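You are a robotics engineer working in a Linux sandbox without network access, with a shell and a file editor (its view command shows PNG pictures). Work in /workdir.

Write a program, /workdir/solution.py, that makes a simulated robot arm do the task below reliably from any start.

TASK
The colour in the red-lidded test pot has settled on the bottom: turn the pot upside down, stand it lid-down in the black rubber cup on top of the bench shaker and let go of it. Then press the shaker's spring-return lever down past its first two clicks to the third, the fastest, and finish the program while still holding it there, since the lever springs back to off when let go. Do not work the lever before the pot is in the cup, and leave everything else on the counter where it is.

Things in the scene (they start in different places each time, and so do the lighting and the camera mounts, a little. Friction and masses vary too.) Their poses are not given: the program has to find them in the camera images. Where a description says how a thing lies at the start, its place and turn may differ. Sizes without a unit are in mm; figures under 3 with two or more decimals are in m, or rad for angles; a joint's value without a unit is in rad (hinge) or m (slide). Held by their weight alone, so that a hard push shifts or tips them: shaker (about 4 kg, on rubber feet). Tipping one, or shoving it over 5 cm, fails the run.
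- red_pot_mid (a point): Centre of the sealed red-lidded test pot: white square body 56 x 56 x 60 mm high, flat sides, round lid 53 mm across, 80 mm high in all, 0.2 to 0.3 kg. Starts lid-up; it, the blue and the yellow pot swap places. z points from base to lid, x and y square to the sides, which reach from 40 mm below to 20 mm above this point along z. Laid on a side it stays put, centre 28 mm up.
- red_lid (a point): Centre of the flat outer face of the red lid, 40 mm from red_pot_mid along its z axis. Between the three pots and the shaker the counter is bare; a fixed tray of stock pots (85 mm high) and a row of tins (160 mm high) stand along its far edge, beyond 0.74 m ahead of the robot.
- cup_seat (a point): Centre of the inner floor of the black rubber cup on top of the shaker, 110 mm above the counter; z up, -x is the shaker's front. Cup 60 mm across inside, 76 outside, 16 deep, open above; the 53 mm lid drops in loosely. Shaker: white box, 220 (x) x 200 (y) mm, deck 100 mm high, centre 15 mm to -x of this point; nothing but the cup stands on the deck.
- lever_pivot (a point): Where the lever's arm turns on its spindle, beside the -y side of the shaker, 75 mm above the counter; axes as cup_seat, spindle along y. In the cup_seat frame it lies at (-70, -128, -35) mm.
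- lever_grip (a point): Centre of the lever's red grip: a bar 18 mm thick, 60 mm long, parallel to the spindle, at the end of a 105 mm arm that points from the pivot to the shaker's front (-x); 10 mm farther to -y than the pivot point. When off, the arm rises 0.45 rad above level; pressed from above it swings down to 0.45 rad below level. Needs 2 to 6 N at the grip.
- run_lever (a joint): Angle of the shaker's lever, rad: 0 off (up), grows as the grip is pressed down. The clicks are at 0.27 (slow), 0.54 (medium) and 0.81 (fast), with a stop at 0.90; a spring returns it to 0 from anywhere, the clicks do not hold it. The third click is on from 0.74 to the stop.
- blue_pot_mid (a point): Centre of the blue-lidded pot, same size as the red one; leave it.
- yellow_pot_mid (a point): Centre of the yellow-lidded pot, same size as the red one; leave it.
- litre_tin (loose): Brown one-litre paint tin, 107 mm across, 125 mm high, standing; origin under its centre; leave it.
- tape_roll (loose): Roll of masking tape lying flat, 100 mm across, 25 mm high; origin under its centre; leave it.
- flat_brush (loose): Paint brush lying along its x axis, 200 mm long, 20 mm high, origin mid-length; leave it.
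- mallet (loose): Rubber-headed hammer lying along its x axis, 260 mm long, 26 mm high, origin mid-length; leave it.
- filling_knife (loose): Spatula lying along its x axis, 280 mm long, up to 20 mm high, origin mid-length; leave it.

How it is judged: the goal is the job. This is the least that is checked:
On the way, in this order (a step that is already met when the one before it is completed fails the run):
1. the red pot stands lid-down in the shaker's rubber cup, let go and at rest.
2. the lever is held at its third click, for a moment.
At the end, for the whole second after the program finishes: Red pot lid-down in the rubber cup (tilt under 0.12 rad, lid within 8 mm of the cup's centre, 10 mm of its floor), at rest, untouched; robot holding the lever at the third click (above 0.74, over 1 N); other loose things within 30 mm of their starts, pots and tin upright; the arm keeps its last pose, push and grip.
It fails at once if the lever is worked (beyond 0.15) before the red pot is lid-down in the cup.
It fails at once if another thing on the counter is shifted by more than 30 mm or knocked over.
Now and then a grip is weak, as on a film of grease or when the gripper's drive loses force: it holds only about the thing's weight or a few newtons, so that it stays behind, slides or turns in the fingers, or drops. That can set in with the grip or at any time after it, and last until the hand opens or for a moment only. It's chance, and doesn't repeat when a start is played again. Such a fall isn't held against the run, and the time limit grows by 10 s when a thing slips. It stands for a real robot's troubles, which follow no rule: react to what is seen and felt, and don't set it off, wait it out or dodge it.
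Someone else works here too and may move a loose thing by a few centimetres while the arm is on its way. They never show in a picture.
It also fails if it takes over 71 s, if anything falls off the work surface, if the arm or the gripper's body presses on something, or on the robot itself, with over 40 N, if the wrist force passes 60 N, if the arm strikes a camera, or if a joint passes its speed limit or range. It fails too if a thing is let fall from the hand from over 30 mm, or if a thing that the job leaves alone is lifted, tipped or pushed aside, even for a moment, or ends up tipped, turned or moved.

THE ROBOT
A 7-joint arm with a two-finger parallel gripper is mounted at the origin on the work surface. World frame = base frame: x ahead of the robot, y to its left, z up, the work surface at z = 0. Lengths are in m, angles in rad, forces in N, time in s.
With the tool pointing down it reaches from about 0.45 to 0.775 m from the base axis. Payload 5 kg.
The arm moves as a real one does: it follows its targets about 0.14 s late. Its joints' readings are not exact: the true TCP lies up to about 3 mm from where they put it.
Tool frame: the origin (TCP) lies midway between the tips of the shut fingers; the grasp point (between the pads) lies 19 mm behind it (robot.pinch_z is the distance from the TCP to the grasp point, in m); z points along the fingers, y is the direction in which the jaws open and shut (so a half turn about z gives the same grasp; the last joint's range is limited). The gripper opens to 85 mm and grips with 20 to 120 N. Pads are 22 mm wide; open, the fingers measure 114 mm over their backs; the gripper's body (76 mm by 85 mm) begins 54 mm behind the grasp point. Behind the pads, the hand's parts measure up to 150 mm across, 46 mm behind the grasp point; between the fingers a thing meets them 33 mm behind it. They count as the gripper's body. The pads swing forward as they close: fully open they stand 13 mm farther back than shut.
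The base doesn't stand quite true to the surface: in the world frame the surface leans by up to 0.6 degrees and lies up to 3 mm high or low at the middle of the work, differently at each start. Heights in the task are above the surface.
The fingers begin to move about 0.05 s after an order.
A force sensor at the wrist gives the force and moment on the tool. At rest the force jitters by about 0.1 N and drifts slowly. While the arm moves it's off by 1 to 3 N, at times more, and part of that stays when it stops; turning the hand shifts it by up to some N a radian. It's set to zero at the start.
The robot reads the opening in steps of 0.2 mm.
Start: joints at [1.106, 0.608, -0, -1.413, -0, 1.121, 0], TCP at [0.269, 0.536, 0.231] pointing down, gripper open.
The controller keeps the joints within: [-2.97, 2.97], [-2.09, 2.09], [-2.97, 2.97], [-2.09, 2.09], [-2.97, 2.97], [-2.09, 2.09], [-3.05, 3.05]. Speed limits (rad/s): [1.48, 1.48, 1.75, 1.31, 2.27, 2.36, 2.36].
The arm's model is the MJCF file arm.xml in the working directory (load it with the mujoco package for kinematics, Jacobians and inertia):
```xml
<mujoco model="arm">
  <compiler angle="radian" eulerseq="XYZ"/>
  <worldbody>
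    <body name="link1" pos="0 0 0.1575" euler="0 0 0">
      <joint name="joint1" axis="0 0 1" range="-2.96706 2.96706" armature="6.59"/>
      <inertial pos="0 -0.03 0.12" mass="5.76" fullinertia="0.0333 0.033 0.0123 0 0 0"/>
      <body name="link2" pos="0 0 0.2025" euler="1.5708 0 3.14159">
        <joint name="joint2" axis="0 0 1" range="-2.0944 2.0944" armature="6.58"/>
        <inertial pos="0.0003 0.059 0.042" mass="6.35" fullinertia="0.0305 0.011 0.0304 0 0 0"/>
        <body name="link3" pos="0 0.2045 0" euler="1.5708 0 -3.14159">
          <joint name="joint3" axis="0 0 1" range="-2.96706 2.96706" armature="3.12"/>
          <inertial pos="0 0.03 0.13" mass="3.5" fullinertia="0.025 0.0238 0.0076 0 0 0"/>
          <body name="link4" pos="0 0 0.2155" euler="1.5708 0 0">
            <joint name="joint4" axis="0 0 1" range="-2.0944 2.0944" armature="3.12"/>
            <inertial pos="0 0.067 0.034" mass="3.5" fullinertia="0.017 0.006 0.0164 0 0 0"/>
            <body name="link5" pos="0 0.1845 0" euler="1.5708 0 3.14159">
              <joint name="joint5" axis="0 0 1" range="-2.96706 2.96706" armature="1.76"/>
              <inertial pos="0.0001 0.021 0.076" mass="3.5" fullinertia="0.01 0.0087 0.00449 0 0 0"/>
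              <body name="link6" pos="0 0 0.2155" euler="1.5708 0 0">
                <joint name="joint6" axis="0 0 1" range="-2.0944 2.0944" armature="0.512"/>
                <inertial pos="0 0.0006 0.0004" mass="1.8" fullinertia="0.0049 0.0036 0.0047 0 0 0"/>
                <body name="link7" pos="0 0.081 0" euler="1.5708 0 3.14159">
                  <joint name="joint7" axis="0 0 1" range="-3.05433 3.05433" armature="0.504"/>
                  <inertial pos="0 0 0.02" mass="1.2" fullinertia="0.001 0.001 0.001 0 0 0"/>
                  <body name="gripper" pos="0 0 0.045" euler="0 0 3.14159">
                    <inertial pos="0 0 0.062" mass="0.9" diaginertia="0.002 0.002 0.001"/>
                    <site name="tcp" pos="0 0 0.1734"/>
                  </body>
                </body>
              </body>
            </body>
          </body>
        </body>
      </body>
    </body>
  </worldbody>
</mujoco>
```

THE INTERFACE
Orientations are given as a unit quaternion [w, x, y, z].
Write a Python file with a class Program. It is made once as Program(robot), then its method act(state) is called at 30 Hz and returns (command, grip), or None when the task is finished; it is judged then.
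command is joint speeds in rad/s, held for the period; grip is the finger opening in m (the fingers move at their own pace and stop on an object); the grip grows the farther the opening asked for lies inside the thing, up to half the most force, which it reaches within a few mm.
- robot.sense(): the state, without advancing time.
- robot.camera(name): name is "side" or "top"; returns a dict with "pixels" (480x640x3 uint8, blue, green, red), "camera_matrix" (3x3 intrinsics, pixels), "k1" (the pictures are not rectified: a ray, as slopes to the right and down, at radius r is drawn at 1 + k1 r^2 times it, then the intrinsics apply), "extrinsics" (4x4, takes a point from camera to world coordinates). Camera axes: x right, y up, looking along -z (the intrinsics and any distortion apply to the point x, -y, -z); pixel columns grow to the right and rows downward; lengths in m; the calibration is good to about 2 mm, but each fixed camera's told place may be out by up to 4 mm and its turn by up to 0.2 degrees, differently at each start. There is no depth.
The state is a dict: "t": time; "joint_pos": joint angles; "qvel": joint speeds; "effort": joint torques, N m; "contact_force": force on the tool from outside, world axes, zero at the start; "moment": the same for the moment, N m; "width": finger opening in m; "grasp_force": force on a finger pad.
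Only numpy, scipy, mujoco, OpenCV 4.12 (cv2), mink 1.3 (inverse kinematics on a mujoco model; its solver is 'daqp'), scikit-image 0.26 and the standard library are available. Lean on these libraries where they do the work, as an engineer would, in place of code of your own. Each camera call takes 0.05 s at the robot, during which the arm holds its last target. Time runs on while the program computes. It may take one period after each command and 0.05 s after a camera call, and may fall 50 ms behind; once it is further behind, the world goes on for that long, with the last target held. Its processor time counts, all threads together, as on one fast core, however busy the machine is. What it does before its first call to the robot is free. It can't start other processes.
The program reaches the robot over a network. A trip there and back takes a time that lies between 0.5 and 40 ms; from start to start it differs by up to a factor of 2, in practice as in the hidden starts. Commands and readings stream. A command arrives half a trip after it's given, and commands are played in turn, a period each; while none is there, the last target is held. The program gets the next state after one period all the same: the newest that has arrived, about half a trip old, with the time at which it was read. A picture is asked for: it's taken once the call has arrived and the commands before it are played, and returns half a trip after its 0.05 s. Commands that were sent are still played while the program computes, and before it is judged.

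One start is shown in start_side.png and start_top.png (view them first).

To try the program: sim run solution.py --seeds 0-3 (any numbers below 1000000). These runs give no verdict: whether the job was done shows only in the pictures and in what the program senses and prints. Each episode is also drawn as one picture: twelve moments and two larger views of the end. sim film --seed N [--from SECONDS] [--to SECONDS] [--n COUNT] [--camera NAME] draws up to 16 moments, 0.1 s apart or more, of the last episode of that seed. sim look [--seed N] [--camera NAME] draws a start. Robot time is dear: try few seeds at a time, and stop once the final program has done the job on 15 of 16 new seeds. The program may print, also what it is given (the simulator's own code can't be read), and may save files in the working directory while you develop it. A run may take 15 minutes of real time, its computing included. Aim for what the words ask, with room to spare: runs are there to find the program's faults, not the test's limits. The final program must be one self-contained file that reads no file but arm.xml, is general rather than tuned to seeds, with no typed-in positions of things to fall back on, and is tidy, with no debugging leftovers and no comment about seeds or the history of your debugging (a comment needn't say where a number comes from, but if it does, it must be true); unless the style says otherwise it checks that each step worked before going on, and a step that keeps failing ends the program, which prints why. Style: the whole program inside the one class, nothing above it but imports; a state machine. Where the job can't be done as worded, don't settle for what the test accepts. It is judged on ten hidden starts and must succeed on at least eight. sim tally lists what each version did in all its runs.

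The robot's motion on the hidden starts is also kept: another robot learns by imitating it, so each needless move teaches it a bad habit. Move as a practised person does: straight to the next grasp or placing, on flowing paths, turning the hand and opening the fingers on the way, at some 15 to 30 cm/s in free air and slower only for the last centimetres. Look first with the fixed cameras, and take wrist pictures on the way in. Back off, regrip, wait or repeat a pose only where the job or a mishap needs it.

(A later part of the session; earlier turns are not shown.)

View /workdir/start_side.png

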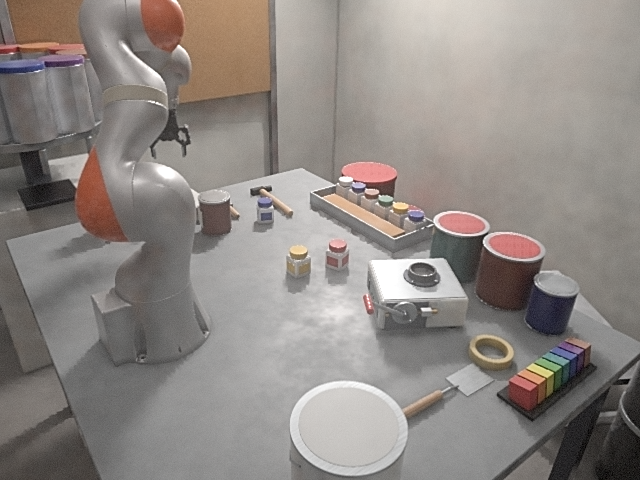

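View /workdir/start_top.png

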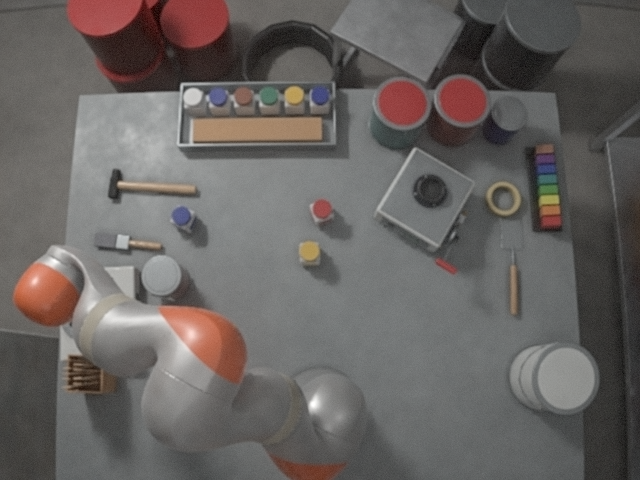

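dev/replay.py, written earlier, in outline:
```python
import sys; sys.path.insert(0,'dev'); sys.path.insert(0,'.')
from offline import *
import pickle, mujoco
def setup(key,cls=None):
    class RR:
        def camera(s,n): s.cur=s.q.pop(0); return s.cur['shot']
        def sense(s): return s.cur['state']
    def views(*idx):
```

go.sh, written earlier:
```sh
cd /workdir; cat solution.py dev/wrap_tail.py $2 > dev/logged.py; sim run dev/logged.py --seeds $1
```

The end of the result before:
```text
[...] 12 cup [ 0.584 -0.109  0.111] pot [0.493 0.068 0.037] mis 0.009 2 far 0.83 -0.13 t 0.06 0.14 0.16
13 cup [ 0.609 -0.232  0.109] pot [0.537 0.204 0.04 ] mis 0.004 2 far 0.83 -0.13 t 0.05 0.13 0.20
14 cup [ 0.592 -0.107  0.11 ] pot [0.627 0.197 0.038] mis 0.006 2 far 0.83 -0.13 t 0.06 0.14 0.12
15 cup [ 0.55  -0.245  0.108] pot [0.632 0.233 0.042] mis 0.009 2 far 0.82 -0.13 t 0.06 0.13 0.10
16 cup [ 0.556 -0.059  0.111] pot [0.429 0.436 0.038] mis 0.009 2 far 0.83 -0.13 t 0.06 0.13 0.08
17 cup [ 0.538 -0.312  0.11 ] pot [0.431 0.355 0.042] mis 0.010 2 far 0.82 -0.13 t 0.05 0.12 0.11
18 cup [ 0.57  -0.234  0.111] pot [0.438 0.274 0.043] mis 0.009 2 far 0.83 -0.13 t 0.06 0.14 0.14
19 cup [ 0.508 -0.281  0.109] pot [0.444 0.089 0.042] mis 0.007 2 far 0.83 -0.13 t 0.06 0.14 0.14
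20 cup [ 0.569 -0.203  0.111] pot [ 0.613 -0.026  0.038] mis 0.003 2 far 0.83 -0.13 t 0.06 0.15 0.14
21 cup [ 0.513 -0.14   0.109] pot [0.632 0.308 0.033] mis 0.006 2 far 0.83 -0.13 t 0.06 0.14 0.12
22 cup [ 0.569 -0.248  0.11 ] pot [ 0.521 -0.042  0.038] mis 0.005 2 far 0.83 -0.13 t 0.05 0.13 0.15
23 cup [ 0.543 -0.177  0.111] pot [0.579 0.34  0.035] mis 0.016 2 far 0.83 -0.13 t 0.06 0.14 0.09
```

```bash
cd /workdir; bash dev/go.sh 7-12 | grep -vE "grip>carry|reach>grip|carry>lower|release>look|carry>inspect|to_lever>press|press>hold|hold>done|printed"
```

```text
seed 7: ran (21.01 s, 0.71 s of it while the program computed)
  peaks (forces smoothed over 0.04 s; joint_speed as a share of its limit): {'wrist_N': 20.6, 'joint_speed': 0.71}
     0.00 look>reach cpu 0.44 pot [0.518 0.457 0.044] zz 1.00 off [0. 0. 0.]
        fit reach ['top'] d= [0.4 0.2 0.1] ang 0.002 mis 0.002 cams 1
        fit carry ['side'] d= [-5.4  4.3  0.6] ang 0.058 mis 0.117 cams 1
     6.62 lower>release cpu 0.00 height 6.0 dF [-2.2  1.4 14.4]
     6.85 look>reach cpu 0.09 pot [0.537 0.273 0.031] zz -0.00 off [-0.6  0.4 -3.6]
        fit inspect ['top', 'side'] d= [ 0.  -1.4  1.7] ang 0.004 mis 0.052 cams 2
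        fit inspect ['top', 'side'] d= [ 0.3  0.3 -0.2] ang 0.000 mis 0.052 cams 2
    12.31 inspect>lower cpu 0.09 
    14.39 lower>release cpu 0.00 height -0.6 dF [ 0.7  4.2 14.9]
    14.59 release>to_lever cpu 0.02 
        fit to_lever ['side'] d= [-0.5 -0.3 -1. ] ang 0.027 mis 0.023 cams 1
    18.9 s: the lever is short of its third click
    18.81 hold>press cpu 0.01 
    Done: the pot is in the cup and the lever is held at 0.82 rad with 3.8 N.
    log 5e2d3b
seed 8: ran (23.04 s, 0.6 s of it while the program computed)
  peaks (forces smoothed over 0.04 s; joint_speed as a share of its limit): {'wrist_N': 26.31, 'joint_speed': 0.69}; upsets: ['red_pot was moved 16 mm at 2.5 s']
     0.00 look>reach cpu 0.33 pot [0.632 0.032 0.037] zz 1.00 off [0. 0. 0.]
        fit reach ['top'] d= [4.8 5.6 0.9] ang 0.074 mis 0.210 cams 1
    2.9 s: something was moved
     2.85 reach>clear cpu 0.02 
     3.31 clear>look cpu 0.00 
     3.34 look>reach cpu 0.21 pot [0.64  0.045 0.037] zz 1.00 off [0. 0. 0.]
        fit reach ['top'] d= [0.3 0.4 0.1] ang 0.010 mis 0.004 cams 1
        fit carry ['side'] d= [ 4.6 -2.8  0.8] ang 0.029 mis 0.036 cams 1
     8.44 lower>release cpu 0.00 height -0.8 dF [0.7 1.4 8.7]
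     8.68 look>reach cpu 0.12 pot [0.622 0.133 0.026] zz -0.00 off [ 0.7 -3.2 -2.9]
        fit inspect ['top', 'side'] d= [-0.6 -1.7  2.1] ang 0.002 mis 0.045 cams 2
        fit inspect ['top', 'side'] d= [-0.1 -0.  -0. ] ang 0.000 mis 0.044 cams 2
    15.07 inspect>lower cpu 0.09 
    17.04 lower>release cpu 0.00 height 1.7 dF [-2.2  5.4 18.6]
    17.24 release>to_lever cpu 0.02 
        fit to_lever ['side'] d= [-1.3  0.9 -0.1] ang 0.036 mis 0.014 cams 1
    Done: the pot is in the cup and the lever is held at 0.80 rad with 3.5 N.
    log e11c59
seed 9: ran (25.92 s, 2.53 s of it while the program computed)
  peaks (forces smoothed over 0.04 s; joint_speed as a share of its limit): {'wrist_N': 20.58, 'joint_speed': 0.71}; upsets: ['red_pot was moved 22 mm at 2.3 s']
     0.00 look>reach cpu 0.40 pot [0.482 0.042 0.038] zz 1.00 off [0. 0. 0.]
        fit reach ['top'] d= [-1.3 -0.3 -0.3] ang 0.010 mis 0.374 cams 1
    2.5 s: something was moved
     2.50 reach>clear cpu 0.02 
     2.98 clear>look cpu 0.00 
     3.02 look>reach cpu 0.32 pot [0.47  0.042 0.031] zz 1.00 off [0. 0. 0.]
        fit inspect ['top', 'side'] d= [ 7.5 -2.  -1.5] ang 0.061 mis 0.128 cams 2
        fit inspect ['top', 'side'] d= [ 0.5  0.1 -0.9] ang 0.000 mis 0.147 cams 2
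    5.7 s: the pot is not where it should be
     5.55 inspect>carry cpu 0.14 
        fit carry ['side'] d= [-3.  -2.  -6.1] ang 0.267 mis 0.608 cams 1
        fit inspect ['top', 'side'] d= [  3.   -9.6 -13.3] ang 0.597 mis 0.282 cams 2
        fit inspect ['top', 'side'] d= [-4.1 -2.6  3.4] ang 0.003 mis 0.784 cams 2
        fit inspect ['top', 'side'] d= [-1.9 -2.5 -1.7] ang 0.047 mis 0.885 cams 2
        fit inspect ['top', 'side'] d= [-1.3  4.6 -5.4] ang 0.249 mis 0.677 cams 2
        fit inspect ['top', 'side'] d= [-0.5 -2.  -5. ] ang 0.126 mis 0.652 cams 2
        fit inspect ['top', 'side'] d= [-0.3  0.4 -0.5] ang 0.005 mis 0.772 cams 2
        fit inspect ['top', 'side'] d= [ 1.1 -3.9 -8.5] ang 0.210 mis 0.645 cams 2
        fit inspect ['top', 'side'] d= [-0.7 -1.1 -4.9] ang 0.284 mis 0.401 cams 2
        fit inspect ['top', 'side'] d= [-3.6 -1.1 -6.1] ang 0.056 mis 0.353 cams 2
        fit inspect ['top', 'side'] d= [-0.7 -6.8 -2. ] ang 0.022 mis 0.439 cams 2
        fit inspect ['top', 'side'] d= [0.  0.4 0.3] ang 0.008 mis 1.000 cams 2
        fit inspect ['top', 'side'] d= [ 3.1  6.5 -1.5] ang 0.065 mis 0.925 cams 2
        fit inspect ['top', 'side'] d= [-2.9 -8.3  0.2] ang 0.204 mis 0.496 cams 2
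        fit inspect ['top', 'side'] d= [-3.7 -8.7  0.5] ang 0.055 mis 0.512 cams 2
        fit inspect ['top', 'side'] d= [ 2.   5.2 -4.1] ang 0.244 mis 0.490 cams 2
        fit inspect ['top', 'side'] d= [ 0.1 -2.5  0.8] ang 0.151 mis 0.586 cams 2
        fit inspect ['top', 'side'] d= [-2.4  2.1 -4.5] ang 0.094 mis 0.791 cams 2
        fit inspect ['top', 'side'] d= [ 0.7 -8.4  0.7] ang 0.349 mis 0.499 cams 2
        fit inspect ['top', 'side'] d= [ 1.2  0.6 -6. ] ang 0.210 mis 0.210 cams 2
        fit inspect ['top', 'side'] d= [-2.5 -0.1 -2.7] ang 0.085 mis 0.355 cams 2
        fit inspect ['top', 'side'] d= [-1.6 -0.9 -0.2] ang 0.353 mis 0.382 cams 2
        fit inspect ['top', 'side'] d= [ 2.3 -1.1 -0.3] ang 0.099 mis 0.632 cams 2
        fit inspect ['top', 'side'] d= [ 0.1  1.6 -8.1] ang 0.144 mis 1.000 cams 2
        fit inspect ['top', 'side'] d= [-0.8  1.3 -1.5] ang 0.024 mis 0.192 cams 2
    9.0 s: the pot is not where it should be
     8.86 inspect>carry cpu 0.85 
        fit carry ['side'] d= [ 0.9 -2.1 -2.1] ang 0.186 mis 0.337 cams 1
    11.31 lower>release cpu 0.00 height 9.9 dF [-0.4  0.1 10.6]
    11.54 look>reach cpu 0.86 pot [0.45  0.185 0.027] zz 0.00 off [ 7.  -0.5  0. ]
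    12.6 s: the hand met something on its way to the pot
    12.57 reach>clear cpu 0.00 
    13.47 clear>look cpu 0.00 
    13.51 look>reach cpu 0.08 pot [0.45  0.185 0.027] zz 0.00 off [ 7.  -0.5  0. ]
        fit inspect ['top', 'side'] d= [-3.3  5.  -0.5] ang 0.010 mis 0.044 cams 2
        fit inspect ['top', 'side'] d= [-0.3 -0.4  0.1] ang 0.000 mis 0.044 cams 2
    17.92 inspect>lower cpu 0.09 
    19.86 lower>release cpu 0.00 height -0.3 dF [ 1.   4.  11.8]
    20.06 release>to_lever cpu 0.01 
        fit to_lever ['side'] d= [0.4 0.  0.4] ang 0.019 mis 0.017 cams 1
    Done: the pot is in the cup and the lever is held at 0.79 rad with 4.1 N.
    log 5f8883
seed 10: ran (21.05 s, 0.49 s of it while the program computed)
  peaks (forces smoothed over 0.04 s; joint_speed as a share of its limit): {'wrist_N': 19.62, 'joint_speed': 0.71}
     0.00 look>reach cpu 0.38 pot [0.669 0.087 0.042] zz 1.00 off [0. 0. 0.]
        fit reach ['top'] d= [-0.1 -0.  -0. ] ang 0.034 mis 0.004 cams 1
        fit carry ['side'] d= [ 1.  -0.4  0.5] ang 0.067 mis 0.027 cams 1
     6.96 lower>release cpu 0.00 height 4.1 dF [ 0.4 -1.4  5.7]
     7.19 look>reach cpu 0.12 pot [0.62  0.152 0.032] zz 0.00 off [-0.  -0.2 -0.8]
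        fit inspect ['top', 'side'] d= [-1.  -1.6 -1.2] ang 0.006 mis 0.028 cams 2
        fit inspect ['top', 'side'] d= [0.  0.1 0. ] ang 0.000 mis 0.029 cams 2
    13.28 inspect>lower cpu 0.08 
    15.15 lower>release cpu 0.00 height 0.2 dF [ 2.2  2.8 16.5]
    15.35 release>to_lever cpu 0.02 
        fit to_lever ['side'] d= [-0.2  0.2 -0. ] ang 0.020 mis 0.019 cams 1
    Done: the pot is in the cup and the lever is held at 0.81 rad with 3.7 N.
    log d60dbc
seed 11: ran (22.96 s, 0.6 s of it while the program computed)
  peaks (forces smoothed over 0.04 s; joint_speed as a share of its limit): {'wrist_N': 17.63, 'joint_speed': 0.73}
     0.00 look>reach cpu 0.35 pot [0.484 0.06  0.039] zz 1.00 off [0. 0. 0.]
        fit reach ['top'] d= [-1.   0.1 -0.2] ang 0.039 mis 0.005 cams 1
        fit carry ['top'] d= [ 0.2 -8.3  0. ] ang 0.236 mis 0.012 cams 1
        fit inspect ['top', 'side'] d= [-3.  -2.   0.3] ang 0.033 mis 0.018 cams 2
        fit inspect ['top', 'side'] d= [-0.   0.7  0. ] ang 0.000 mis 0.018 cams 2
    6.3 s: the pot is not where it should be
     6.22 inspect>carry cpu 0.11 
        fit carry ['top'] d= [ 0.3 -4.1  0. ] ang 0.138 mis 0.018 cams 1
     8.53 lower>release cpu 0.00 height 0.2 dF [ 0.1 -1.7  6.3]
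     8.77 look>reach cpu 0.12 pot [0.42  0.154 0.028] zz 0.00 off [-2.7 -0.9 -0.3]
        fit inspect ['top', 'side'] d= [-1.3 -4.   1.1] ang 0.021 mis 0.065 cams 2
        fit inspect ['top', 'side'] d= [ 0.4  0.3 -0.6] ang 0.000 mis 0.060 cams 2
    15.32 inspect>lower cpu 0.08 
    17.22 lower>release cpu 0.00 height 1.2 dF [0.1 0.5 3.8]
    17.42 release>to_lever cpu 0.01 
        fit to_lever ['side'] d= [0.2 0.1 0.4] ang 0.007 mis 0.018 cams 1
    Done: the pot is in the cup and the lever is held at 0.81 rad with 4.1 N.
    log cfc184
seed 12: ran (20.94 s, 0.58 s of it while the program computed)
  peaks (forces smoothed over 0.04 s; joint_speed as a share of its limit): {'wrist_N': 20.0, 'joint_speed': 0.71}
     0.00 look>reach cpu 0.38 pot [0.493 0.068 0.037] zz 1.00 off [0. 0. 0.]
        fit reach ['top'] d= [ 0.4 -0.1  0.1] ang 0.013 mis 0.003 cams 1
        fit carry ['side'] d= [-1.7 -3.5 -7.2] ang 0.074 mis 0.007 cams 1
     6.68 lower>release cpu 0.00 height 8.7 dF [-0.6 -1.8  8.3]
     6.92 look>reach cpu 0.13 pot [0.5   0.169 0.029] zz 0.00 off [-0.1  2.9 -4.5]
        fit inspect ['top', 'side'] d= [-1.1 -5.8  0.3] ang 0.068 mis 0.039 cams 2
        fit inspect ['top', 'side'] d= [-0.1  0.6  1. ] ang 0.000 mis 0.068 cams 2
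    13.12 inspect>lower cpu 0.09 
    14.97 lower>release cpu 0.00 height 3.2 dF [-0.4  1.1 14.2]
    15.17 release>to_lever cpu 0.02 
        fit to_lever ['side'] d= [-0.6 -1.4 -2.7] ang 0.007 mis 0.010 cams 1
    Done: the pot is in the cup and the lever is held at 0.81 rad with 4.5 N.
    log 693405
seed 7 drawn, picture: /workdir/pics/film_38_7.png
seed 8 drawn, picture: /workdir/pics/film_38_8.png
seed 9 drawn, picture: /workdir/pics/film_38_9.png
seed 10 drawn, picture: /workdir/pics/film_38_10.png
seed 11 drawn, picture: /workdir/pics/film_38_11.png
seed 12 drawn, picture: /workdir/pics/film_38_12.png
6 run
```

```bash
cd /workdir; python dev/replay.py 5f8883 18; python - <<'E'
import pickle,numpy as np,sys
sys.path.insert(0,'dev'); from replay import *
L,p,views=setup('5f8883')
for k in L['ticks'][::2]:
    t=k['t']
    if 3.8<t<5.7 or 7.0<t<8.9 or 12.2<t<12.9:
        print('%.2f %-8s'%(t,k['phase']),p._hand(k['joint_pos'])[:3,3],p._hand(k['joint_pos'])[:3,2],k['contact_force'].round(1),'w %.1f g %.0f'%(k['width']*1e3,k['grasp_force']))
L,p,views=setup('693405');print()
for k in L['ticks'][::3]:
    t=k['t']
    if 8.8<t<10.0:
        print('%.2f %-8s'%(t,k['phase']),p._hand(k['joint_pos'])[:3,3],p._hand(k['joint_pos'])[:3,2],k['contact_force'].round(1),'w %.1f g %.0f'%(k['width']*1e3,k['grasp_force']))
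E
```

View /workdir/dev/m.png

```text
3.84 reach    [0.476 0.087 0.07 ] [-0.045 -0.696 -0.717] [-0.6  0.5  0.2] w 85.0 g 0
3.91 reach    [0.475 0.08  0.063] [-0.047 -0.698 -0.714] [-1.2 -0.9  0.1] w 85.0 g 0
3.98 reach    [0.474 0.073 0.056] [-0.048 -0.7   -0.712] [-0.5  0.2 -0.8] w 85.0 g 0
4.04 reach    [0.473 0.067 0.05 ] [-0.049 -0.702 -0.71 ] [-0.3  0.3 -1.8] w 85.0 g 0
4.11 reach    [0.472 0.062 0.046] [-0.05  -0.704 -0.709] [ 0.1 -0.3 -2.2] w 85.0 g 0
4.17 grip     [0.472 0.059 0.043] [-0.051 -0.705 -0.708] [ 0.   0.3 -0.2] w 85.0 g 0
4.35 grip     [0.471 0.057 0.041] [-0.051 -0.705 -0.707] [-0.1  1.3  0.1] w 64.6 g 0
4.42 grip     [0.471 0.057 0.041] [-0.051 -0.705 -0.707] [ 0.8  8.6 26.1] w 55.0 g 34
4.48 carry    [0.471 0.057 0.041] [-0.051 -0.706 -0.706] [-1.6  3.1 12.2] w 54.1 g 61
4.55 carry    [0.471 0.057 0.041] [-0.051 -0.706 -0.707] [-0.1 -0.1 -0.8] w 54.1 g 63
4.62 carry    [0.471 0.057 0.042] [-0.051 -0.705 -0.707] [-0.1  0.7 -3.4] w 54.1 g 63
4.68 carry    [0.471 0.057 0.045] [-0.051 -0.705 -0.707] [ 0.2  0.4 -3.2] w 54.1 g 63
4.75 carry    [0.471 0.057 0.049] [-0.051 -0.705 -0.707] [ 0.3 -0.3 -3.6] w 54.1 g 63
4.82 carry    [0.471 0.057 0.054] [-0.051 -0.705 -0.707] [ 0.7  0.2 -2.9] w 54.1 g 63
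4.88 inspect  [0.472 0.057 0.058] [-0.051 -0.704 -0.708] [0.1 1.  4.5] w 54.1 g 63
4.95 inspect  [0.472 0.057 0.057] [-0.05  -0.704 -0.708] [-0.2  0.7 -2.9] w 54.1 g 63
5.02 inspect  [0.471 0.057 0.055] [-0.051 -0.705 -0.708] [-0.   0.3 -4. ] w 54.1 g 63
5.08 inspect  [0.471 0.057 0.055] [-0.051 -0.705 -0.708] [-0.2  0.6 -3.2] w 54.1 g 63
5.15 inspect  [0.471 0.057 0.056] [-0.051 -0.705 -0.708] [-0.2  0.3 -2.8] w 54.1 g 63
5.22 inspect  [0.471 0.057 0.057] [-0.051 -0.705 -0.708] [ 0.2  0.4 -3. ] w 54.1 g 63
5.28 inspect  [0.471 0.057 0.058] [-0.051 -0.705 -0.708] [ 0.2  0.3 -3. ] w 54.1 g 63
5.35 inspect  [0.471 0.057 0.06 ] [-0.051 -0.705 -0.708] [ 0.2  0.7 -3. ] w 54.1 g 63
5.42 inspect  [0.471 0.057 0.061] [-0.051 -0.705 -0.708] [ 0.5  0.5 -2.7] w 54.1 g 63
5.48 inspect  [0.471 0.057 0.062] [-0.051 -0.705 -0.708] [-0.2  0.3 -2.7] w 54.1 g 63
5.55 inspect  [0.471 0.057 0.063] [-0.051 -0.705 -0.708] [ 0.3  0.4 -2.4] w 54.1 g 63
7.04 carry    [0.464 0.097 0.101] [ 0.023 -0.627 -0.779] [-0.9 -0.1 -2.7] w 54.1 g 63
7.11 carry    [0.463 0.101 0.103] [ 0.034 -0.623 -0.781] [ 0.1 -1.2 -3.7] w 54.1 g 63
7.17 carry    [0.462 0.105 0.105] [ 0.045 -0.621 -0.783] [-0.8 -2.2 -1.9] w 54.1 g 63
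7.24 carry    [0.462 0.108 0.106] [ 0.057 -0.619 -0.784] [-1.  -0.5 -2.8] w 54.1 g 63
7.31 carry    [0.461 0.112 0.107] [ 0.069 -0.617 -0.784] [-1.6 -2.  -2.1] w 54.1 g 63
7.38 carry    [0.46  0.115 0.107] [ 0.081 -0.617 -0.783] [-0.6 -2.5 -1.4] w 54.1 g 63
7.44 carry    [0.459 0.119 0.107] [ 0.093 -0.618 -0.781] [-1.4 -1.4 -1.3] w 54.1 g 63
7.51 carry    [0.459 0.122 0.108] [ 0.105 -0.619 -0.779] [-2.2 -2.1 -2.5] w 54.1 g 63
7.58 carry    [0.458 0.126 0.107] [ 0.116 -0.621 -0.775] [-2.9 -0.4 -1.8] w 54.1 g 63
7.64 carry    [0.457 0.129 0.107] [ 0.126 -0.623 -0.772] [-2.6 -0.4 -1.3] w 54.1 g 63
7.71 carry    [0.457 0.133 0.106] [ 0.136 -0.627 -0.767] [-1.3  0.2 -1.1] w 54.1 g 63
7.78 carry    [0.456 0.136 0.105] [ 0.145 -0.631 -0.762] [-2.1 -0.2 -1.7] w 54.1 g 63
7.84 carry    [0.455 0.139 0.104] [ 0.153 -0.635 -0.757] [-0.5  0.6 -3.5] w 54.1 g 63
7.91 carry    [0.455 0.142 0.103] [ 0.161 -0.64  -0.751] [-2.4 -0.6 -2.8] w 54.1 g 63
7.97 carry    [0.454 0.146 0.101] [ 0.168 -0.645 -0.746] [-1.4  0.8 -1.9] w 54.1 g 63
8.04 carry    [0.454 0.148 0.1  ] [ 0.173 -0.65  -0.74 ] [-0.8  0.2 -2.5] w 54.1 g 63
8.11 carry    [0.453 0.151 0.098] [ 0.178 -0.655 -0.734] [-2.9 -0.1 -2. ] w 54.1 g 63
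8.18 carry    [0.453 0.154 0.096] [ 0.182 -0.66  -0.729] [-2.1 -0.6 -2.5] w 54.1 g 63
8.24 carry    [0.452 0.156 0.094] [ 0.185 -0.665 -0.724] [-0.4 -0.3 -2.2] w 54.1 g 63
8.31 carry    [0.452 0.158 0.091] [ 0.187 -0.669 -0.719] [-1.6 -0.1 -0.9] w 54.1 g 63
8.38 carry    [0.452 0.159 0.087] [ 0.189 -0.672 -0.716] [-2.1 -0.8 -2.3] w 54.1 g 63
8.44 carry    [0.451 0.161 0.083] [ 0.19  -0.675 -0.713] [-2.4 -0.7 -3.5] w 54.1 g 63
8.56 inspect  [0.451 0.162 0.077] [ 0.192 -0.679 -0.709] [-2.7 -0.2 -1.8] w 54.1 g 63
8.62 inspect  [0.451 0.162 0.074] [ 0.192 -0.679 -0.708] [-2.6  0.3 -2.6] w 54.1 g 63
8.69 inspect  [0.451 0.163 0.072] [ 0.192 -0.68  -0.708] [-2.5  0.7 -3. ] w 54.1 g 63
8.76 inspect  [0.451 0.163 0.07 ] [ 0.192 -0.68  -0.707] [-2.7  0.4 -2.7] w 54.1 g 63
8.82 inspect  [0.451 0.163 0.069] [ 0.192 -0.68  -0.707] [-2.3 -0.2 -2.9] w 54.1 g 63
12.47 reach    [0.455 0.146 0.074] [ 0.054 -0.191 -0.98 ] [-2.3 -0.2 -0.1] w 85.0 g 0
12.54 reach    [0.455 0.146 0.074] [ 0.054 -0.19  -0.98 ] [-2.2 -0.2 -0. ] w 85.0 g 0
12.61 clear    [0.455 0.146 0.073] [ 0.052 -0.184 -0.981] [-2.2  0.7 -0.5] w 85.0 g 0
12.68 clear    [0.455 0.146 0.073] [ 0.051 -0.182 -0.982] [-2.1 -0.6 -0.5] w 85.0 g 0
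12.74 clear    [0.455 0.146 0.075] [ 0.052 -0.185 -0.981] [-1.9 -0.8 -1.5] w 85.0 g 0
12.81 clear    [0.454 0.147 0.078] [ 0.052 -0.187 -0.981] [-2.7 -0.4 -1.8] w 85.0 g 0
12.88 clear    [0.454 0.148 0.083] [ 0.053 -0.188 -0.981] [-2.1 -0.5 -0.5] w 85.0 g 0

8.88 reach    [0.498 0.182 0.041] [ 0.037 -0.431 -0.901] [ 0.1 -0.3  0.3] w 85.0 g 0
8.97 reach    [0.498 0.183 0.041] [ 0.045 -0.5   -0.865] [ 0.2  0.5 -0.3] w 85.0 g 0
9.07 grip     [0.498 0.184 0.04 ] [ 0.051 -0.546 -0.836] [ 0.6  1.3 -0.1] w 85.0 g 0
9.22 grip     [0.499 0.185 0.04 ] [ 0.054 -0.568 -0.821] [-0.1 -0.3  0.4] w 72.8 g 0
9.32 grip     [0.499 0.185 0.04 ] [ 0.054 -0.57  -0.82 ] [ 0.1 -0.3  0.6] w 58.6 g 0
9.43 carry    [0.499 0.185 0.041] [ 0.054 -0.571 -0.819] [-0.3  0.1  5.1] w 55.4 g 63
9.53 carry    [0.499 0.185 0.041] [ 0.054 -0.571 -0.819] [ 0.  -0.6 -2.9] w 55.4 g 64
9.62 carry    [0.499 0.185 0.045] [ 0.054 -0.571 -0.819] [ 0.6 -0.1 -2.2] w 55.4 g 64
9.72 carry    [0.499 0.185 0.051] [ 0.054 -0.571 -0.819] [ 0.9 -0.9 -2.7] w 55.4 g 64
9.82 carry    [0.499 0.184 0.06 ] [ 0.055 -0.572 -0.819] [ 0.1  0.5 -2.7] w 55.4 g 64
9.93 carry    [0.499 0.182 0.069] [ 0.059 -0.573 -0.817] [-0.5 -0.6 -2.5] w 55.4 g 64
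```

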